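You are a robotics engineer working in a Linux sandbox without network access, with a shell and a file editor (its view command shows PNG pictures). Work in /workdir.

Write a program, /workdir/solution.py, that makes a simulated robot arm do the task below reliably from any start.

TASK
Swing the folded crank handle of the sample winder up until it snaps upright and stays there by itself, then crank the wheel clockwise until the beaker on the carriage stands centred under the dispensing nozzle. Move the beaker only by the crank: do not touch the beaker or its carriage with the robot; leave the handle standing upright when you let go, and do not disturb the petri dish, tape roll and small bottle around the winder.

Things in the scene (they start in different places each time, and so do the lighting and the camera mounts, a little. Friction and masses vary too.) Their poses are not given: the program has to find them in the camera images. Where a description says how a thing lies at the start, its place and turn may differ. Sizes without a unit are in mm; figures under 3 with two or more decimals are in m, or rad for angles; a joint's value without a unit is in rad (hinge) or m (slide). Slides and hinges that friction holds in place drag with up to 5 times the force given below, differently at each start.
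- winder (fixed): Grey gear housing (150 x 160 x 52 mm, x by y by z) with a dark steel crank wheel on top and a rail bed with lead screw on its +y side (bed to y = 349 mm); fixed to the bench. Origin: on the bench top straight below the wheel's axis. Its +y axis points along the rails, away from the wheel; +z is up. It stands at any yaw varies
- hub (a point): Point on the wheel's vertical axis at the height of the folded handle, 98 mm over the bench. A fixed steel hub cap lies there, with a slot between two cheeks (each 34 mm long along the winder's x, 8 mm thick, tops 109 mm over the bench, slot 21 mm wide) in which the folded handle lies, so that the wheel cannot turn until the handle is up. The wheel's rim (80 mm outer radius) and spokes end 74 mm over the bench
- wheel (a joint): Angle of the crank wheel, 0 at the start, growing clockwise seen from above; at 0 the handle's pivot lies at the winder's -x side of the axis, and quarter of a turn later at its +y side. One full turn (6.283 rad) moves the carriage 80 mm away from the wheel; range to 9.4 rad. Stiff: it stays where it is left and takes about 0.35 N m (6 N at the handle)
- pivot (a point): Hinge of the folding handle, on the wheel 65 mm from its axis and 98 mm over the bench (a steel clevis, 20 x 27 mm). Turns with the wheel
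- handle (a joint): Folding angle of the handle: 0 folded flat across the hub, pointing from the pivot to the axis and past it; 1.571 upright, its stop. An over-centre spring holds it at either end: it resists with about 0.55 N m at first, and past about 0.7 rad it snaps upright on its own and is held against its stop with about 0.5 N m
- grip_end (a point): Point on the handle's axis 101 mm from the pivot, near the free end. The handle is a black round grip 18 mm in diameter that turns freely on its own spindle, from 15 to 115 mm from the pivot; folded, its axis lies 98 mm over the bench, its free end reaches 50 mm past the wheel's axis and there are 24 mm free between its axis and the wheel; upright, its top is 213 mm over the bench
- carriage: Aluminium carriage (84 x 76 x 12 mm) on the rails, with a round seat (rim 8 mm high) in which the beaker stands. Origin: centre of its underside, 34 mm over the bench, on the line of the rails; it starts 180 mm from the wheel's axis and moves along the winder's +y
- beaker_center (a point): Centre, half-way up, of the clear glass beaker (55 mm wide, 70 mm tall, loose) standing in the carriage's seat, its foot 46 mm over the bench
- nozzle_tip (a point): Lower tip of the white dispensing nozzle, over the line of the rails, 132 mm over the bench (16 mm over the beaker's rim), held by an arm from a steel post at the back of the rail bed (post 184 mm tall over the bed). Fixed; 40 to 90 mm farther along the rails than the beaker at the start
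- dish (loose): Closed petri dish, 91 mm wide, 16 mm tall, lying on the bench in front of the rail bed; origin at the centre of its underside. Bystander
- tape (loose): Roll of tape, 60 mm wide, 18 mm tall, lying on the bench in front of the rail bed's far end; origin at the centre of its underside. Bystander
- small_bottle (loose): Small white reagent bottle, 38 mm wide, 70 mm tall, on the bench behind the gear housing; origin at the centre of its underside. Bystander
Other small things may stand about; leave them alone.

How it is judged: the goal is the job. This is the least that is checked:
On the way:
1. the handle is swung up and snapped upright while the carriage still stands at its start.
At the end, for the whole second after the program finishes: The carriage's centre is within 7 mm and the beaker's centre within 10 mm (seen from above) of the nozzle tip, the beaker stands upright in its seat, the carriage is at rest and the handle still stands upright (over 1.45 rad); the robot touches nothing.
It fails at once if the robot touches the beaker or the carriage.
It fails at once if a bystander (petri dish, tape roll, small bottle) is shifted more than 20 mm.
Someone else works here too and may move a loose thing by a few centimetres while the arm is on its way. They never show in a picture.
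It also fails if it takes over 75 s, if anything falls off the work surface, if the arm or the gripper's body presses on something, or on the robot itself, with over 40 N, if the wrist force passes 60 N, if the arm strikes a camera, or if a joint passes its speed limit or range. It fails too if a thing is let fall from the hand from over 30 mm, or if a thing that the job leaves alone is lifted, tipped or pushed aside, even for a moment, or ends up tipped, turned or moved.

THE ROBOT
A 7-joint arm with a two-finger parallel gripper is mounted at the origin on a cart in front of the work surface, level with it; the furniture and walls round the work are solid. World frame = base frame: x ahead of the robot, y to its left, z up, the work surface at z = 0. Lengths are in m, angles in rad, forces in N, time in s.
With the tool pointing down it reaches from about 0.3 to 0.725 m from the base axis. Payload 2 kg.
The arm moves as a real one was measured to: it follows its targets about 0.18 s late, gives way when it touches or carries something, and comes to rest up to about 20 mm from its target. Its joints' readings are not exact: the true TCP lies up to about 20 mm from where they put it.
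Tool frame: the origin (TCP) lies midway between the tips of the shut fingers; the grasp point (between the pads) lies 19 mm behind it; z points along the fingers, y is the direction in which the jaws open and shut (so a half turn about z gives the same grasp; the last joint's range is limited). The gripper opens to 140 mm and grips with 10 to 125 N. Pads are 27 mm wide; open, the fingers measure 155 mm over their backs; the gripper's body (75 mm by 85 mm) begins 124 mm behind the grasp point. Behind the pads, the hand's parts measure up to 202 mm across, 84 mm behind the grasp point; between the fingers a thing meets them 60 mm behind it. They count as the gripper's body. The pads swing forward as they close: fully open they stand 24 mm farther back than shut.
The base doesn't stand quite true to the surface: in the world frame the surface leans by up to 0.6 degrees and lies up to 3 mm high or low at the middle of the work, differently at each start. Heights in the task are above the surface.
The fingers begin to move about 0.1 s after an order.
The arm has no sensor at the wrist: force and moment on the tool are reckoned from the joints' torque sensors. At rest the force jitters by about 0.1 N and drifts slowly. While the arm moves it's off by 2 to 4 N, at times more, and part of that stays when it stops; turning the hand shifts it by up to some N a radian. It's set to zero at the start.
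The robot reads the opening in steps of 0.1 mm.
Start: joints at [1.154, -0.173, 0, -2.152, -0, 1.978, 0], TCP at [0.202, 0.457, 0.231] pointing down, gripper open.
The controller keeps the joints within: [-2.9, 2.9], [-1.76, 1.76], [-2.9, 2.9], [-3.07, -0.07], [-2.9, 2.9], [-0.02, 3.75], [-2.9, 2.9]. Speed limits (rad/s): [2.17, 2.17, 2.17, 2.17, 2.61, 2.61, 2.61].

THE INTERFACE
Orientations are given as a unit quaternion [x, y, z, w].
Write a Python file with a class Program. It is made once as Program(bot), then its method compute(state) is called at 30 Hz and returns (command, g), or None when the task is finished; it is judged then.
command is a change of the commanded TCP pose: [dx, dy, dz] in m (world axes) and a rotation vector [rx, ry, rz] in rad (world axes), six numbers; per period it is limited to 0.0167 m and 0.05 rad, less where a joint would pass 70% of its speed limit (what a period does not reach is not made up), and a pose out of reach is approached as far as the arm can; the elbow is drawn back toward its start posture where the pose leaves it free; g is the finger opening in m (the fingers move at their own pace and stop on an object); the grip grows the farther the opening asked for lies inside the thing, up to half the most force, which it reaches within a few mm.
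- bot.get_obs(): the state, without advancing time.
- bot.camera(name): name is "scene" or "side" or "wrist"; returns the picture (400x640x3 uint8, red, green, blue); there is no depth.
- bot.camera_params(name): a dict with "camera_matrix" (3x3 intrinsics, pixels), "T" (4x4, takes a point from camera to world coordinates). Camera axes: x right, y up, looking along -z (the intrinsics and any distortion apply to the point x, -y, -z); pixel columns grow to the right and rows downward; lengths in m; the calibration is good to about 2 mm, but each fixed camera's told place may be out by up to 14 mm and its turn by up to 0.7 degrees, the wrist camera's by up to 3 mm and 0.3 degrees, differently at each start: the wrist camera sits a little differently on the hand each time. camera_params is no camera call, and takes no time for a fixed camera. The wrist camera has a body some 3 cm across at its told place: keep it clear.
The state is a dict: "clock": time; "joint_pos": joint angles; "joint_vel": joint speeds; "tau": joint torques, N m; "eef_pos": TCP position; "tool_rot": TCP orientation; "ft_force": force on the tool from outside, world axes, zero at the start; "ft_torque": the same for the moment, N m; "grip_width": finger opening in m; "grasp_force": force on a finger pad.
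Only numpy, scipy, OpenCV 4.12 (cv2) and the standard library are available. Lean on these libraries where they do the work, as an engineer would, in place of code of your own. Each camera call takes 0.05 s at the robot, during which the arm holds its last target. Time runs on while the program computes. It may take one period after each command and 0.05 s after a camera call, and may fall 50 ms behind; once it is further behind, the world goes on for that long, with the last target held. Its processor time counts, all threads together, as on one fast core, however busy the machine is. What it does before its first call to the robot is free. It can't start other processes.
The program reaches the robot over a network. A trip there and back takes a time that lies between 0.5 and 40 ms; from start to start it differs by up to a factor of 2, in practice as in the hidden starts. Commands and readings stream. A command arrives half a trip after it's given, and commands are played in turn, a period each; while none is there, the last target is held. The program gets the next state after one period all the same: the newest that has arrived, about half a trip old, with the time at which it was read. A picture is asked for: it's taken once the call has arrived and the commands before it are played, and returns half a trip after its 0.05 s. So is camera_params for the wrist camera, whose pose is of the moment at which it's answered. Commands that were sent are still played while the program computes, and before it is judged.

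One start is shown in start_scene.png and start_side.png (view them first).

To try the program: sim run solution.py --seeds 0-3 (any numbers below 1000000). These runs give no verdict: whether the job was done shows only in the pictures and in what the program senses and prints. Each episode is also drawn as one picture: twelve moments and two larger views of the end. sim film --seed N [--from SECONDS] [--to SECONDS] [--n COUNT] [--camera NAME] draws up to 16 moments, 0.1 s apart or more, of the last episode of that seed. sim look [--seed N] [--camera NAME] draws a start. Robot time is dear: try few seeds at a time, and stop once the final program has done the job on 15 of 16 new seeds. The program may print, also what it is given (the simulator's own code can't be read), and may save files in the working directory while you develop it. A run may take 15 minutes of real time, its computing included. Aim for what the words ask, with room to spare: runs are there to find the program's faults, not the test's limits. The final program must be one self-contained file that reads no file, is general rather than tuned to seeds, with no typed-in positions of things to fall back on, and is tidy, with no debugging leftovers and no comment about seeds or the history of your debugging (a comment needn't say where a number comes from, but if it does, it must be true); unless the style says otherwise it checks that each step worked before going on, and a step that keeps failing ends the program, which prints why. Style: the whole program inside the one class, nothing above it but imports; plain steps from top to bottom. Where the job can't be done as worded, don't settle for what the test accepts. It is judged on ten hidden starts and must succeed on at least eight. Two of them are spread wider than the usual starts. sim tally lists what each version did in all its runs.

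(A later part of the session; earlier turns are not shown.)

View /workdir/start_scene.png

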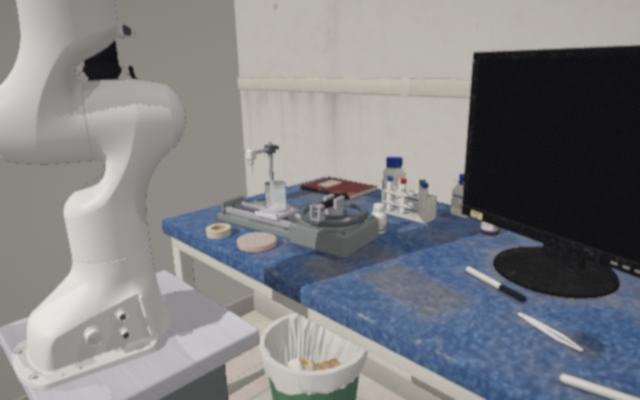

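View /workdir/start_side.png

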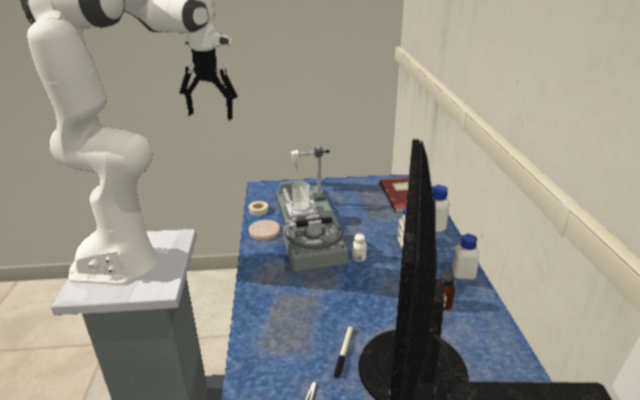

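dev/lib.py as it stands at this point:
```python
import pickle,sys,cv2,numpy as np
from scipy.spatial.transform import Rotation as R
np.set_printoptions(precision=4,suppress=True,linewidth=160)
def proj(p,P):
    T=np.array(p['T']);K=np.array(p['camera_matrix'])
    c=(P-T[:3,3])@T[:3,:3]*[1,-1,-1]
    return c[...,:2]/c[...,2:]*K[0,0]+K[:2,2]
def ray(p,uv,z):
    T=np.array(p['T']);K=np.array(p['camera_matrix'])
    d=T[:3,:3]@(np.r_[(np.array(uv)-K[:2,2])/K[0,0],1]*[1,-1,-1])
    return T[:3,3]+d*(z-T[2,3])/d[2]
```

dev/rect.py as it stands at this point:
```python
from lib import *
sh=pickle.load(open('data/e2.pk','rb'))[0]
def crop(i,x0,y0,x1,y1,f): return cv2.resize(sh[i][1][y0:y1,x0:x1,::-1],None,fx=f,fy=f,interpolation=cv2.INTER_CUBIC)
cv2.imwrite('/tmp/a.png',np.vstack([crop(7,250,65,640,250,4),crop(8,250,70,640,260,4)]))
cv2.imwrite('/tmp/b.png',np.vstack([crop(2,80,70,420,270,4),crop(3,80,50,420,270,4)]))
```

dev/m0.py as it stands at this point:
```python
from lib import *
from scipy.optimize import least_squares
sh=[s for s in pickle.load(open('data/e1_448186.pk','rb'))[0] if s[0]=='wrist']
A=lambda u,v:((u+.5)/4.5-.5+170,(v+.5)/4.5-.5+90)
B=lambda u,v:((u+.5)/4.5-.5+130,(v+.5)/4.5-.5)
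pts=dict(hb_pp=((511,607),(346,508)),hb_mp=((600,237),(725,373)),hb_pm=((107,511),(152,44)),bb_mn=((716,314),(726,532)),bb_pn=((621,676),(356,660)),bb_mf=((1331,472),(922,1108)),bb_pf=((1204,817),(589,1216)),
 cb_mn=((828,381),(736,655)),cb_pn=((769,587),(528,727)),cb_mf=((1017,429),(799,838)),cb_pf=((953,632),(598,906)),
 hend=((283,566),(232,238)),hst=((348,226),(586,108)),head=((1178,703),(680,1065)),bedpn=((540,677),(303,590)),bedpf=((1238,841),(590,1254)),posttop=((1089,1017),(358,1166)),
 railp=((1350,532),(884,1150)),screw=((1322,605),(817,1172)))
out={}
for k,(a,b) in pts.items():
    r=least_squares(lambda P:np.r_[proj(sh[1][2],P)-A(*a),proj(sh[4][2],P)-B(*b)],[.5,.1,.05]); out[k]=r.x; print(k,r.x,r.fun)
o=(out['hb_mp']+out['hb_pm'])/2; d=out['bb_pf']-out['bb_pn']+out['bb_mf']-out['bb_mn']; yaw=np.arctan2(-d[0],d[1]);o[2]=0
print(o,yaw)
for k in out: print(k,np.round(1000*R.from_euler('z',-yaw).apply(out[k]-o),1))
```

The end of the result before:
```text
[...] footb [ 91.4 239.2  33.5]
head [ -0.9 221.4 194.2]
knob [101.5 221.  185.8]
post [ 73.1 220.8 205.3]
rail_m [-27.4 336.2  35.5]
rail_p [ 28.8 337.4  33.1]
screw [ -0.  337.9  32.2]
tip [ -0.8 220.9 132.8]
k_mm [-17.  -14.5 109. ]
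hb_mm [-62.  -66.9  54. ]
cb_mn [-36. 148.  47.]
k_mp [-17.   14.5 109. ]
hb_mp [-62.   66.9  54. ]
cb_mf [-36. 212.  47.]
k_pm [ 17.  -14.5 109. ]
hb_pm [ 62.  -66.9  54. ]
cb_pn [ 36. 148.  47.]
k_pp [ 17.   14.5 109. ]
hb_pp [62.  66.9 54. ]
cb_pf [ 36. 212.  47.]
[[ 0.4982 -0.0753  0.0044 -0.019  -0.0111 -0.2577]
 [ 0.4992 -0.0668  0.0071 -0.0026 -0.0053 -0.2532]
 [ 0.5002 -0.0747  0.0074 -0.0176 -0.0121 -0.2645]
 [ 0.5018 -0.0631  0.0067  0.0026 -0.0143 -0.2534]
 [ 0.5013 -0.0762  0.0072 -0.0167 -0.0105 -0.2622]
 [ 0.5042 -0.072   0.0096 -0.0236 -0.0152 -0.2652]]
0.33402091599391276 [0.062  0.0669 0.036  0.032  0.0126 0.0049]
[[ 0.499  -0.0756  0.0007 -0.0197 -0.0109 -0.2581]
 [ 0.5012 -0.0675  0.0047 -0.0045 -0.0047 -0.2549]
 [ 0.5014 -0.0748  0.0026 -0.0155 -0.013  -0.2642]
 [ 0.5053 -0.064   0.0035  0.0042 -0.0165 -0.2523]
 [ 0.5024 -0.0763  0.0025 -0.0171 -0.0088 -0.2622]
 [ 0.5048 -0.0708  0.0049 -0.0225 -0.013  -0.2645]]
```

```bash
cd /workdir; cat > solution.py <<'E'
import cv2
import numpy as np
from scipy.ndimage import map_coordinates
from scipy.optimize import least_squares
from scipy.spatial.transform import Rotation


class Program:
    """Raises the winder's handle and cranks the beaker under the nozzle.

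    The winder is found by fitting a model of its edges to wrist camera pictures. The
    joint readings are inexact, so its pose is fitted anew close to every grasp.
    Lengths are in m and in the winder's frame, unless they are named otherwise.
    """

    class Failed(Exception):
        """A step did not work; the message says why."""

    PERIOD = 1 / 30
    LAG = 0.2                # s from a command to its effect in the readings
    TRIES = 3

    CRANK_RADIUS = 0.065
    PIVOT_HEIGHT = 0.098
    GRIP_DIAMETER = 0.018
    LEAD = 0.080 / (2 * np.pi)   # carriage travel per rad of the wheel
    CARRIAGE_START = 0.180
    WHEEL_RANGE = 9.4

    PAD_DEPTH = 0.019        # from the TCP back to the grasp point
    LIFT_RADIUS = 0.103      # from the pivot to the grasp on the folded handle
    CRANK_HEIGHT = 0.160     # TCP height on the upright handle
    CLEAR_HEIGHT = 0.285     # TCP height that clears the handle and the post
    OPEN, AJAR = 0.140, 0.056

    CRANK_SPEED = 0.7        # rad/s
    FORCE_LIMIT = 48.0       # N
    CENTRED = 0.003          # carriage offset from the nozzle that is left uncorrected

    def __init__(self, bot):
        self.bot = bot
        self.steps = self.run()

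    def compute(self, state):
        self.state = state
        self.tcp = np.array(state["eef_pos"])
        self.tool = Rotation.from_quat(state["tool_rot"])
        self.force = np.array(state["ft_force"])
        return next(self.steps, None)

    # ------------------------------------------------------------------ the job

    def run(self):
        self.sent_pos, self.sent_rot = self.tcp, self.tool    # the commanded pose
        self.goal_pos, self.goal_rot = self.tcp, self.tool    # where the hand is meant to be
        self.trim_pos, self.trim_rot = np.zeros(3), np.zeros(3)   # makes up the arm's sag
        self.opening = self.OPEN
        self.wheel = 0.0
        try:
            yield from self.find_winder()
            yield from self.measure_nozzle()
            yield from self.raise_handle()
            yield from self.centre_beaker()
            print(f"Done after {self.state['clock']:.1f} s.")
        except self.Failed as reason:
            print(f"Stopped: {reason}.")
            yield from self.back_off()

    def find_winder(self):
        """Looks down on the bench from one place after another until the winder is seen."""
        yield from self.move(self.tcp + [0.06, -0.04, 0.11], self.tool, settle=0)
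        for x, y in (0.55, 0.06), (0.60, -0.05), (0.50, 0.25), (0.45, -0.05):
            yield from self.move(np.array([x, y, 0.36]), self.pointing_down(0.0), settle=0.3)
            view = self.take_view()
            fits = [self.fit(view, guess, folded=True) for guess in self.handle_guesses(view)]
            match, pose = max(fits, key=lambda fit: fit[0], default=(0.0, None))
            if match > 0.5:
                self.pose = pose
                yaw = self.yaw()
                # Either of two opposite grasps will do; this one spares the last joint.
                self.hand_turn = 0.0 if abs(yaw) < np.pi / 2 else np.pi
                print(f"Winder at {pose[1].round(3)}, yaw {yaw:.2f}, match {match:.2f}.")
                return
        raise self.Failed("the winder was not found")

    def measure_nozzle(self):
        """Measures how far along the rails the nozzle is, from straight above it."""
        for shift in 0.0, 0.03, -0.03:
            view = yield from self.look_from([0.03, 0.245 + shift, self.CLEAR_HEIGHT], folded=True)
            if view is None:
                continue
            match, self.nozzle = self.find_on_rails(view, self.nozzle_edges, 0.200, 0.295)
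            if match > 0.4:
                print(f"Nozzle {self.nozzle * 1000:.1f} mm from the axis, match {match:.2f}.")
                return
        raise self.Failed("the nozzle was not found")

    def raise_handle(self):
        for _ in range(self.TRIES):
            if (yield from self.grasp_folded_handle()):
                yield from self.swing_handle_up()
            yield from self.set_opening(self.AJAR)
            if (yield from self.grasp_upright_handle()):
                print("The handle stands upright by itself.")
                return
            yield from self.back_off()
        raise self.Failed("the handle could not be raised")

    def centre_beaker(self):
        for attempt in range(self.TRIES):
            if attempt == 0 or (yield from self.return_to_handle()):
                yield from self.crank((self.nozzle - self.CARRIAGE_START) / self.LEAD)
            yield from self.back_off()
            offset = yield from self.measure_carriage()
            if abs(offset) < self.CENTRED:
                return
        raise self.Failed("the carriage could not be centred under the nozzle")

    # --------------------------------------------------------- work on the handle

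    def grasp_folded_handle(self):
        """Pinches the free end of the folded handle; returns whether it is held."""
        grasp = self.on_swing(0.0)
        self.opening = self.AJAR
        yield from self.move(self.world([grasp[0], 0.0, self.CLEAR_HEIGHT - 0.03]), self.hand(), settle=0)
        for height in 0.165, 0.120:
            if (yield from self.look_from([grasp[0], 0.0, height], folded=True, speed=0.15)) is None:
                return False
        yield from self.move(self.world(grasp), self.hand(), speed=0.08, settle=0.6, guard=15.0)
        if self.look(folded=True) is not None:
            yield from self.move(self.world(grasp), self.hand(), speed=0.05, settle=0.5, guard=15.0)
        yield from self.set_opening(self.GRIP_DIAMETER - 0.002)
        return self.holds_handle()

    def swing_handle_up(self):
        """Carries the handle's end along its arc; the handle swivels between the pads."""
        start = self.local(self.tcp) - self.on_swing(0.0)
        for part in self.ease(3.0):
            self.goal_pos = self.world(self.on_swing(part * np.pi / 2) + start)
            yield self.command()
            if np.linalg.norm(self.force) > 35.0:
                return
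        yield from self.wait(0.4)

    def grasp_upright_handle(self):
        """Takes the upright handle from above; returns whether it is held."""
        grasp = self.on_crank(self.wheel)
        yield from self.move(self.world(grasp), self.hand(), speed=0.08, settle=0.5, guard=15.0)
        if self.look(folded=False) is not None:
            yield from self.move(self.world(grasp), self.hand(), speed=0.05, settle=0.5, guard=15.0)
        yield from self.set_opening(0.0)
        return self.holds_handle()

    def return_to_handle(self):
        above = self.on_crank(self.wheel)
        above[2] = self.CLEAR_HEIGHT
        self.opening = self.AJAR
        yield from self.move(self.world(above), self.hand(), settle=0)
        above[2] = 0.235
        yield from self.look_from(above, folded=False, speed=0.15)
        return (yield from self.grasp_upright_handle())

    def crank(self, target):
        """Turns the wheel to the target angle; the grip spins, so the hand keeps its heading.

        The command leads the hand along the circle's tangent by as much as the drag needs,
        and yields across it so that the handle leans lightly on its stop.
        """
        centre = self.local(self.tcp) - self.CRANK_RADIUS * self.outward(self.wheel)
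        start, sense = self.wheel, np.sign(target - self.wheel)
        duration = abs(target - start) / self.CRANK_SPEED + 0.7
        planned, speed, push, give = start, 0.0, 0.0, 0.0
        force_zero = self.force
        for _ in range(int((2 * duration + 3.0) / self.PERIOD)):
            arm = self.local(self.tcp) - centre
            self.wheel += self.wrap(np.arctan2(arm[1], -arm[0]) - self.wheel)
            remaining = sense * (target - self.wheel)
            if remaining < 0.02:
                break
            force = self.pose[0].inv().apply(self.force - force_zero)
            if np.linalg.norm(self.force) > self.FORCE_LIMIT or not self.holds_handle():
                print("Cranking broke off: the wheel jammed or the handle slipped.")
                break

            speed = min(speed + 1.0 * self.PERIOD, self.CRANK_SPEED, 0.12 + 1.2 * remaining)
            behind = np.clip(sense * (planned - self.wheel) + speed * self.PERIOD, -0.1, 0.25)
            planned = self.wheel + sense * behind
            push = np.clip(push + 2.0 * self.PERIOD * behind * self.CRANK_RADIUS, -0.01, 0.06)
            give += 0.001 * self.PERIOD * (force @ self.outward(self.wheel) + 3.0)
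            give = np.clip(give, -0.015, 0.015)

            ahead = self.wheel + sense * speed * self.LAG
            radial = (self.CRANK_RADIUS + give) * self.outward(ahead)
            lead = (push + behind * self.CRANK_RADIUS) * self.outward(ahead + sense * np.pi / 2)
            self.goal_pos = self.world(centre + radial + lead)
            self.trim(0.0, 0.03)
            yield self.command()
        yield from self.relax()

    def relax(self):
        """Takes the load off the handle, so that the arm does not spring away on release."""
        yield from self.move(self.tcp, self.goal_rot, speed=0.12, settle=0)
        for _ in range(12):
            self.trim(0.0, 0.08)
            yield self.command()

    def measure_carriage(self):
        """Checks the handle and returns how far the carriage stands past the nozzle."""
        for shift in 0.0, -0.03, 0.03:
            place = [0.03, self.nozzle + shift, self.CLEAR_HEIGHT]
            view = yield from self.look_from(place, folded=False)
            if view is None:
                continue
            match, carriage = self.find_on_rails(view, self.carriage_edges, 0.170, 0.305)
            if match > 0.4:
                offset = carriage - self.nozzle
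                print(f"Carriage {offset * 1000:+.1f} mm from the nozzle, match {match:.2f}.")
                return offset
        raise self.Failed("the carriage was not found")

    def back_off(self):
        """Lets go and rises clear of the winder."""
        if self.opening < self.AJAR:
            yield from self.set_opening(self.AJAR)
        if self.tcp[2] < self.CLEAR_HEIGHT:
            above = np.array([*self.tcp[:2], self.CLEAR_HEIGHT])
            yield from self.move(above, self.goal_rot, speed=0.15, settle=0)
            yield from self.wait(self.LAG)
        self.opening = self.OPEN

    def holds_handle(self):
        return abs(self.state["grip_width"] - self.GRIP_DIAMETER) < 0.006 and self.state["grasp_force"] > 2.0

    # ------------------------------------------------------------------ geometry

    def world(self, point):
        return self.pose[0].apply(point) + self.pose[1]

    def local(self, point):
        return self.pose[0].inv().apply(point - self.pose[1])

    def yaw(self):
        x_axis = self.pose[0].apply([1.0, 0.0, 0.0])
        return np.arctan2(x_axis[1], x_axis[0])

    def hand(self):
        """The hand's orientation for work: down the wheel's axis, jaws along the rails."""
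        return self.pose[0] * self.pointing_down(self.hand_turn)

    def on_swing(self, angle):
        """TCP position that holds the handle's end at a folding angle."""
        return np.array([self.LIFT_RADIUS * np.cos(angle) - self.CRANK_RADIUS, 0.0,
                         self.LIFT_RADIUS * np.sin(angle) + self.PIVOT_HEIGHT - self.PAD_DEPTH])

    def on_crank(self, angle):
        """TCP position that holds the upright handle at a wheel angle."""
        return self.CRANK_RADIUS * self.outward(angle) + [0.0, 0.0, self.CRANK_HEIGHT]

    @staticmethod
    def outward(angle):
        """Direction from the wheel's axis to the pivot at a wheel angle."""
        return np.array([-np.cos(angle), np.sin(angle), 0.0])

    @staticmethod
    def pointing_down(yaw):
        return Rotation.from_euler("xz", [np.pi, yaw])

    @staticmethod
    def wrap(angle):
        return (angle + np.pi) % (2 * np.pi) - np.pi

    # -------------------------------------------------------------------- motion

    def command(self):
        """One period's step of the commanded pose toward the trimmed goal."""
        step = self.capped(self.goal_pos + self.trim_pos - self.sent_pos, 0.015)
        turn = Rotation.from_rotvec(self.trim_rot) * self.goal_rot * self.sent_rot.inv()
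        turn = self.capped(turn.as_rotvec(), 0.045)
        self.sent_pos = self.sent_pos + step
        self.sent_rot = Rotation.from_rotvec(turn) * self.sent_rot
        return np.concatenate([step, turn]), self.opening

    def trim(self, position_gain, rotation_gain):
        """Integrates the hand's distance from its goal."""
        turn = (self.goal_rot * self.tool.inv()).as_rotvec()
        self.trim_pos = self.capped(self.trim_pos + position_gain * (self.goal_pos - self.tcp), 0.03)
        self.trim_rot = self.capped(self.trim_rot + rotation_gain * turn, 0.08)

    def move(self, position, rotation, speed=0.3, settle=0.5, guard=30.0):
        """Moves in a straight line, then homes in; halts if the force grows by the guard."""
        start_pos, start_rot, start_force = self.goal_pos, self.goal_rot, self.force
        turn = (rotation * start_rot.inv()).as_rotvec()
        duration = 1.5 * max(np.linalg.norm(position - start_pos) / speed, np.linalg.norm(turn), 0.1)
        parts = self.ease(duration)
        if settle:
            parts = np.append(parts, np.ones(int((self.LAG + settle) / self.PERIOD)))
        for tick, part in enumerate(parts):
            if np.linalg.norm(self.force - start_force) > guard and self.opening >= self.AJAR:
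                self.goal_pos = self.tcp
                return
            self.goal_pos = start_pos + part * (position - start_pos)
            self.goal_rot = Rotation.from_rotvec(part * turn) * start_rot
            if tick * self.PERIOD > duration + self.LAG:
                self.trim(0.08, 0.06)
            yield self.command()

    def set_opening(self, opening):
        """Orders an opening and waits until the fingers have stopped."""
        self.opening = opening
        yield from self.wait(0.2)
        for _ in range(15):
            before = self.state["grip_width"]
            yield from self.wait(0.14)
            if abs(self.state["grip_width"] - before) < 0.0005:
                return

    def wait(self, duration):
        for _ in range(round(duration / self.PERIOD)):
            yield self.command()

    def ease(self, duration):
        """Share of a smooth move that is done after each period."""
        time = np.linspace(0.0, 1.0, int(duration / self.PERIOD) + 2)[1:]
        return time * time * (3 - 2 * time)

    @staticmethod
    def capped(vector, limit):
        return vector * min(1.0, limit / max(np.linalg.norm(vector), 1e-12))

    # -------------------------------------------------------------------- vision

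    def look_from(self, place, folded, speed=0.3):
        yield from self.move(self.world(place), self.hand(), speed=speed, settle=0.4)
        yield from self.wait(0.2)
        return self.look(folded)

    def look(self, folded):
        """Refits the winder's pose in a new picture; returns the view, or None if it does not fit."""
        view = self.take_view()
        match, pose = self.fit(view, self.pose, folded)
        if match < 0.45:
            print(f"The winder does not fit the picture, match {match:.2f}.")
            return None
        self.pose = pose
        return view

    def take_view(self):
        picture = self.bot.camera("wrist")
        params = self.bot.camera_params("wrist")
        return self.make_view(picture, params, self.tcp, self.tool, self.state["grip_width"])

    @staticmethod
    def make_view(picture, params, tcp, tool, opening):
        """A picture's gradients, in log brightness (0) and in greyness (1), and its camera."""
        colour = np.log(cv2.GaussianBlur(picture.astype(np.float32), (0, 0), 0.7) + 10.0)
        layers = colour.mean(axis=2), colour[..., 0] - colour[..., 2]
        gradients = np.array([[cv2.Sobel(layer, cv2.CV_32F, dx, 1 - dx, scale=1 / 8) for dx in (1, 0)]
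                              for layer in layers])
        mount = np.array(params["T"])
        return {"grey": cv2.cvtColor(picture, cv2.COLOR_RGB2GRAY), "gradients": gradients,
                "matrix": np.array(params["camera_matrix"]), "eye": mount[:3, 3],
                "axes": mount[:3, :3] * [1, -1, -1], "tcp": tcp, "tool": tool, "opening": opening}

    @staticmethod
    def project(view, pose, points):
        rays = (pose[0].apply(points) + pose[1] - view["eye"]) @ view["axes"] @ view["matrix"].T
        return rays[:, :2] / rays[:, 2:]

    def handle_guesses(self, view):
        """Winder poses suggested by dark bars of the handle's size at the handle's height."""
        scale, corner = 0.002, np.array([0.2, -0.5, self.PIVOT_HEIGHT])
        plane = np.column_stack([[scale, 0, 0], [0, scale, 0], corner - view["eye"]])
        top_view = cv2.warpPerspective(view["grey"], view["matrix"] @ view["axes"].T @ plane, (350, 500),
                                       flags=cv2.INTER_LINEAR | cv2.WARP_INVERSE_MAP, borderValue=255)
        found = []
        for threshold in range(15, 110, 6):
            dark = cv2.morphologyEx((top_view < threshold).astype(np.uint8), cv2.MORPH_OPEN, np.ones((3, 3)))
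            for contour in cv2.findContours(dark, cv2.RETR_LIST, cv2.CHAIN_APPROX_SIMPLE)[0]:
                middle, size, angle = cv2.minAreaRect(contour)
                if not (0.085 < max(size) * scale < 0.120 and 0.010 < min(size) * scale < 0.028):
                    continue
                origin = np.append(corner[:2] + scale * np.array(middle), 0.0)
                if all(np.linalg.norm(origin - other) > 0.01 for other, _ in found):
                    found.append((origin, np.radians(angle + 90 * (size[1] > size[0]))))
        return [(Rotation.from_euler("z", yaw + flip), origin) for origin, yaw in found for flip in (0, np.pi)]

    def fit(self, view, pose, folded):
        """Fits the winder's edges, starting near a pose; returns the share matched, and the pose."""
        edges = self.winder_edges(pose[0].inv().apply(view["eye"] - pose[1]), folded)

        def moved(change):
            return pose[0] * Rotation.from_rotvec(change[3:]), pose[1] + change[:3]

        # A grid search over sideways shift and yaw comes first, to get within a few pixels.
        shifts = np.mgrid[-0.015:0.0151:0.0025, -0.015:0.0151:0.0025].reshape(2, -1).T
        best, change = -np.inf, np.zeros(6)
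        for yaw in np.linspace(-0.045, 0.045, 7):
            turned = moved(np.array([0, 0, 0, 0, 0, yaw]))
            points, pixels, normals, layers = self.visible_edges(view, turned, edges)
            if len(points) < 80:
                return 0.0, pose
            slope = np.stack([self.project(view, (turned[0], turned[1] + step), points) - pixels
                              for step in 0.001 * np.eye(3)[:2]], axis=1) / 0.001
            scores = self.contrast(view, pixels[:, None] + shifts @ slope, normals, layers, order=0)
            scores = np.clip(scores, -0.06, 0.06).mean(axis=0)
            if scores.max() > best:
                best, change = scores.max(), np.array([*shifts[scores.argmax()], 0, 0, 0, yaw])

        for reach in 5.0, 4.0, 3.0, 2.0, 2.0:
            points, pixels, normals, layers = self.visible_edges(view, moved(change), edges)
            offsets, seen = self.nearest_edges(view, pixels, normals, layers, reach)
            if seen.sum() < 40:
                return 0.0, pose
            points, normals, targets = points[seen], normals[seen], (pixels + offsets[:, None] * normals)[seen]

            def misfit(change):
                across = ((self.project(view, moved(change), points) - targets) * normals).sum(axis=1)
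                return np.append(across, 40.0 * moved(change)[0].apply([0, 0, 1.0])[:2])

            change = least_squares(misfit, change, loss="cauchy", f_scale=reach / 4, max_nfev=6).x
        return np.mean(seen & (np.abs(offsets) < 1.0)), moved(change)

    def find_on_rails(self, view, part_edges, low, high):
        """Slides a part's edges along the rails; returns the share matched, and the best place."""
        def edges_at(place):
            return self.visible_edges(view, self.pose, part_edges(place))[1:]

        def score(place):
            pixels, normals, layers = edges_at(place)
            return np.clip(self.contrast(view, pixels[:, None], normals, layers), -0.03, 0.1).sum()

        place = max(np.arange(low, high, 0.001), key=score)
        place = max(place + np.linspace(-0.001, 0.001, 9), key=score)
        offsets, seen = self.nearest_edges(view, *edges_at(place), 2.0)
        return np.sum(seen & (np.abs(offsets) < 1.3)) / len(part_edges(place)), place

    def visible_edges(self, view, pose, edges):
        """Points, pixels, picture normals and layers of the edges that the hand does not hide."""
        points, tangents, rises, layers = edges[:, :3], edges[:, 3:6], edges[:, 6:9], edges[:, 9].astype(int)
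        pixels = self.project(view, pose, points)
        normals = (self.project(view, pose, points + 0.001 * tangents) - pixels)[:, ::-1] * [1, -1]
        side = np.sign((normals * (self.project(view, pose, points + 0.001 * rises) - pixels)).sum(axis=1))
        normals *= (side / (np.linalg.norm(normals, axis=1) + 1e-9))[:, None]

        # Where each line of sight crosses the near face of the fingers, in the tool frame.
        eye = view["tool"].inv().apply(view["eye"] - view["tcp"])
        rays = view["tool"].inv().apply(pose[0].apply(points) + pose[1] - view["eye"])
        _, across, along = (eye + rays * (-0.014 - eye[0]) / np.maximum(rays[:, :1], 1e-6)).T
        hidden = (along < 0.005) & ((np.abs(across) > view["opening"] / 2 - 0.005) | (along < -0.07))
        keep = ~hidden & np.all((pixels > 6) & (pixels < np.array(view["grey"].shape[::-1]) - 7), axis=1)
        return points[keep], pixels[keep], normals[keep], layers[keep]

    @staticmethod
    def contrast(view, pixels, normals, layers, order=1):
        """Gradient along each edge's normal, at that edge's row of pixels."""
        result = np.zeros(pixels.shape[:2])
        for layer, gradient in enumerate(view["gradients"]):
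            rows = layers == layer
            where = pixels[rows, :, 1], pixels[rows, :, 0]
            for axis in 0, 1:
                result[rows] += map_coordinates(gradient[axis], where, order=order) * normals[rows, axis, None]
        return result

    def nearest_edges(self, view, pixels, normals, layers, reach):
        """Offset in pixels to the best edge along each normal, and whether there is one."""
        steps = np.arange(-reach, reach + 0.1, 0.25)
        contrast = self.contrast(view, pixels[:, None] + steps[:, None] * normals[:, None], normals, layers)
        peak = (contrast * (1 - 0.3 * (steps / reach) ** 2)).argmax(axis=1)
        seen = (contrast.max(axis=1) > 0.025) & (peak > 0) & (peak < len(steps) - 1)
        return steps[peak], seen

    # --------------------------------------------------------------- edge model
    # Each row is a point, its tangent, the direction in which the layer's value rises, and the layer.

    @staticmethod
    def line(start, end, rise, layer=0):
        start, end = np.array(start, float), np.array(end, float)
        length = np.linalg.norm(end - start)
        points = np.linspace(start, end, int(length / 0.005) + 2)
        return np.hstack([points, np.tile([*(end - start) / length, *rise, layer], (len(points), 1))])

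    @staticmethod
    def dark_disc(centre, radius, count=8):
        angles = np.linspace(0, 2 * np.pi, count, endpoint=False)
        out = np.column_stack([np.cos(angles), np.sin(angles), 0 * angles])
        return np.hstack([centre + radius * out, np.cross([0, 0, 1], out), out, np.zeros((count, 1))])

    def dark_rod(self, eye, start, end, radius):
        """The two outlines of a dark cylinder as seen from the eye."""
        start, end = np.array(start), np.array(end)
        side = np.cross(end - start, eye - start)
        side /= np.linalg.norm(side)
        return np.vstack([self.line(start + radius * out, end + radius * out, out) for out in (side, -side)])

    def winder_edges(self, eye, folded):
        parts = [self.dark_disc([x, y, 0.054], 0.005) for x in (-0.062, 0.062) for y in (-0.067, 0.067)]   # bolts
        parts += [self.dark_disc([x, y, 0.023], 0.0045) for x in (-0.045, 0.088) for y in (0.110, 0.330)]
        parts += [self.dark_disc([0, 0, 0.068], -0.0675, 48) * [1, 1, 1, 1, 1, 1, 1, 1, 1, 1]]   # inside of the rim
        for side in -1, 1:
            # Outlines of the housing and the bed against the bench: a side face that is turned
            # to the camera ends at the bench, any other at the top.
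            z = 0.0 if side * eye[0] > 0.075 else 0.049
            parts += [self.line([side * 0.075, y, z], [side * 0.075, y + 0.02, z], [-side, 0, 0], 1)
                      for y in (-0.07, 0.05)]
            x = 0.097 if side > 0 else -0.054
            z = 0.0 if side * (eye[0] - x) > 0 else 0.020
            parts.append(self.line([x, 0.09, z], [x, 0.34, z], [-side, 0, 0], 1))
            for edge in -1, 1:
                x = side * 0.028 + edge * 0.005
                parts += [self.line([x, low, 0.034], [x, high, 0.034], [-edge, 0, 0])   # rails
                          for low, high in ((0.09, 0.135), (0.29, 0.335))]
                y = side * 0.0145 + edge * 0.004
                if edge == side or not folded:
                    parts.append(self.line([-0.014, y, 0.109], [0.014, y, 0.109], [0, -edge, 0]))   # cheeks
            parts += [self.line([edge * 0.017, side * 0.013, 0.109], [edge * 0.017, side * 0.016, 0.109],
                                [-edge, 0, 0]) for edge in (-1, 1)]
        if folded:
            parts.append(self.dark_rod(eye, [-0.047, 0, 0.098], [0.047, 0, 0.098], 0.009))
            parts += [self.line([end * 0.05, -0.003, 0.1065], [end * 0.05, 0.003, 0.1065], [end, 0, 0])
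                      for end in (-1, 1)]
        if self.wheel == 0.0:
            parts.append(self.carriage_edges(self.CARRIAGE_START))
        return np.vstack(parts)

    def carriage_edges(self, place):
        parts = [self.dark_disc([x, place + y, 0.047], 0.003) for x in (-0.036, 0.036) for y in (-0.032, 0.032)]
        for side in -1, 1:
            y, x = place + side * 0.038, side * 0.042
            parts.append(self.line([-0.039, y, 0.045], [0.039, y, 0.045], [0, -side, 0]))
            parts.append(self.line([x, place - 0.035, 0.045], [x, place + 0.035, 0.045], [-side, 0, 0]))
        return np.vstack(parts)

    def nozzle_edges(self, place):
        parts = [self.dark_disc([0.101, place, 0.186], 0.007)]   # knob of the clamp
        for side in -1, 1:
            for x_from, x_to, half_width, z, bright in (
                    (-0.009, 0.009, 0.012, 0.192, 1),     # nozzle head
                    (0.063, 0.083, 0.012, 0.195, -1),     # clamp on the post
                    (0.057, 0.089, 0.018, 0.031, -1)):    # foot of the post
                y = place + side * half_width
                edge = self.line([x_from, y, z], [x_to, y, z], [0, -side * bright, 0])
                parts += [edge, edge] if bright > 0 else [edge]
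        return np.vstack(parts)
E
cat > dev/vis.py <<'E'
from lib import *
import time
sys.path.insert(0,'/workdir')
from solution import Program
def mk():
    P=Program(None); P.wheel=0.0; return P
def view(P,s): return P.make_view(s[1],s[2],np.array(s[3]['eef_pos']),R.from_quat(s[3]['tool_rot']),s[3]['grip_width'])
def draw(P,s,v,pose,edges,f=3):
    im=cv2.resize(s[1][:,:,::-1],None,fx=f,fy=f,interpolation=cv2.INTER_CUBIC)
    pts,px,n,l=P.visible_edges(v,pose,edges); o,seen=P.nearest_edges(v,px,n,l,2.0)
    for p,k in zip(px,seen&(abs(o)<1)): cv2.circle(im,tuple(np.round((p+.5)*f-.5).astype(int)),2,(0,255,0) if k else (0,0,255),-1)
    return im
if __name__=='__main__':
  sh=pickle.load(open('data/e2.pk','rb'))[0]+[s for s in pickle.load(open('data/e1_448186.pk','rb'))[0] if s[0]=='wrist']
  P=mk()
  for i,s in enumerate(sh):
    t=time.process_time(); v=view(P,s)
    fits=[P.fit(v,g,True) for g in P.handle_guesses(v)]
    t=time.process_time()-t
    if i==0: P.pose=max(fits,key=lambda f:f[0])[1]
    m,pose=P.fit(v,P.pose,True); P.pose=pose
    print(i,round(t,2),[round(float(f[0]),2) for f in fits],round(m,2),pose[1],pose[0].as_rotvec(),np.array(P.find_on_rails(v,P.nozzle_edges,.2,.295)),np.array(P.find_on_rails(v,P.carriage_edges,.17,.3)))
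    e=np.vstack([P.winder_edges(P.local(v['eye']),True),P.nozzle_edges(.221)])
    cv2.imwrite(f'/tmp/f{i}.png',draw(P,s,v,pose,e,4))
  cv2.imwrite('/tmp/a.png',np.vstack([cv2.imread('/tmp/f2.png')[280:1100,300:1860],cv2.imread('/tmp/f7.png')[250:1000,1000:2560]]))
E
python3 dev/vis.py
```

View /tmp/a.png

```text
0 0.25 [0.4, 0.92, 0.0, 0.15] 0.92 [ 0.5031 -0.0772  0.0039] [-0.005  -0.0204 -0.2676] [0.6607 0.2205] [0.9592 0.1805]
1 0.15 [0.5, 0.87] 0.87 [ 0.5009 -0.0746  0.0041] [-0.0118 -0.0308 -0.2655] [0.7143 0.222 ] [0.9082 0.1808]
2 0.43 [0.46, 0.89, 0.18, 0.16, 0.21, 0.15] 0.89 [ 0.5013 -0.0752  0.0055] [-0.0117 -0.0267 -0.2633] [0.7143 0.222 ] [0.9184 0.1803]
3 0.18 [0.41, 0.71] 0.7 [ 0.5022 -0.0632  0.0064] [ 0.0047 -0.0165 -0.253 ] [0.7143 0.2218] [0.949 0.18 ]
4 0.3 [0.4, 0.89, 0.16, 0.18] 0.89 [ 0.5009 -0.0765  0.0036] [-0.0107 -0.0204 -0.2648] [0.5357 0.221 ] [0.9388 0.1805]
5 0.26 [0.15, 0.0, 0.39, 0.92, 0.15, 0.0] 0.92 [ 0.4997 -0.0787  0.0016] [-0.0169 -0.0168 -0.2646] [0.3571 0.2243] [0.9388 0.18  ]
6 0.24 [0.38, 0.91, 0.15, 0.0] 0.91 [ 0.4991 -0.0753  0.002 ] [-0.0161 -0.0131 -0.2591] [0.0893 0.2178] [0.9082 0.1798]
7 0.22 [0.38, 0.9, 0.12, 0.0] 0.9 [ 0.499  -0.0745  0.0019] [-0.014  -0.0133 -0.2576] [0.0536 0.223 ] [0.9082 0.18  ]
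8 0.16 [0.3, 0.64] 0.64 [ 0.5003 -0.0667  0.0063] [-0.0011 -0.0084 -0.251 ] [0.1786 0.2153] [0.8673 0.1808]
9 0.21 [0.44, 0.89, 0.12, 0.0] 0.89 [ 0.5005 -0.0747  0.0042] [-0.0116 -0.0179 -0.2587] [0.1786 0.2265] [0.9184 0.1803]
10 0.39 [0.86, 0.88, 0.2, 0.3, 0.2, 0.22] 0.88 [ 0.4985 -0.0722  0.0023] [-0.0084 -0.0058 -0.2642] [0.1607 0.2173] [0.9388 0.1805]
11 0.35 [0.22, 0.0, 0.41, 0.91, 0.19, 0.26] 0.91 [ 0.504  -0.0749  0.0064] [-0.0049 -0.0245 -0.2651] [0.3214 0.221 ] [0.9592 0.1803]
12 0.17 [0.0, 0.0, 0.41, 0.89] 0.89 [ 0.5024 -0.0758  0.0049] [-0.0085 -0.0198 -0.2627] [0.2321 0.2208] [0.9184 0.1803]
13 0.31 [0.52, 0.84, 0.3, 0.22, 0.2, 0.27] 0.84 [ 0.5039 -0.0714  0.0081] [-0.006  -0.0377 -0.2619] [0.0357 0.2375] [0.5612 0.1808]
14 0.17 [0.38, 0.88, 0.28, 0.25] 0.87 [ 0.506  -0.0711  0.0103] [-0.0063 -0.0586 -0.2578] [0.    0.199] [0.1224 0.18  ]
15 0.14 [0.87, 0.91] 0.91 [ 0.5046 -0.0713  0.0065] [ 0.0016 -0.0201 -0.2636] [0.3929 0.2208] [0.898  0.1803]
```

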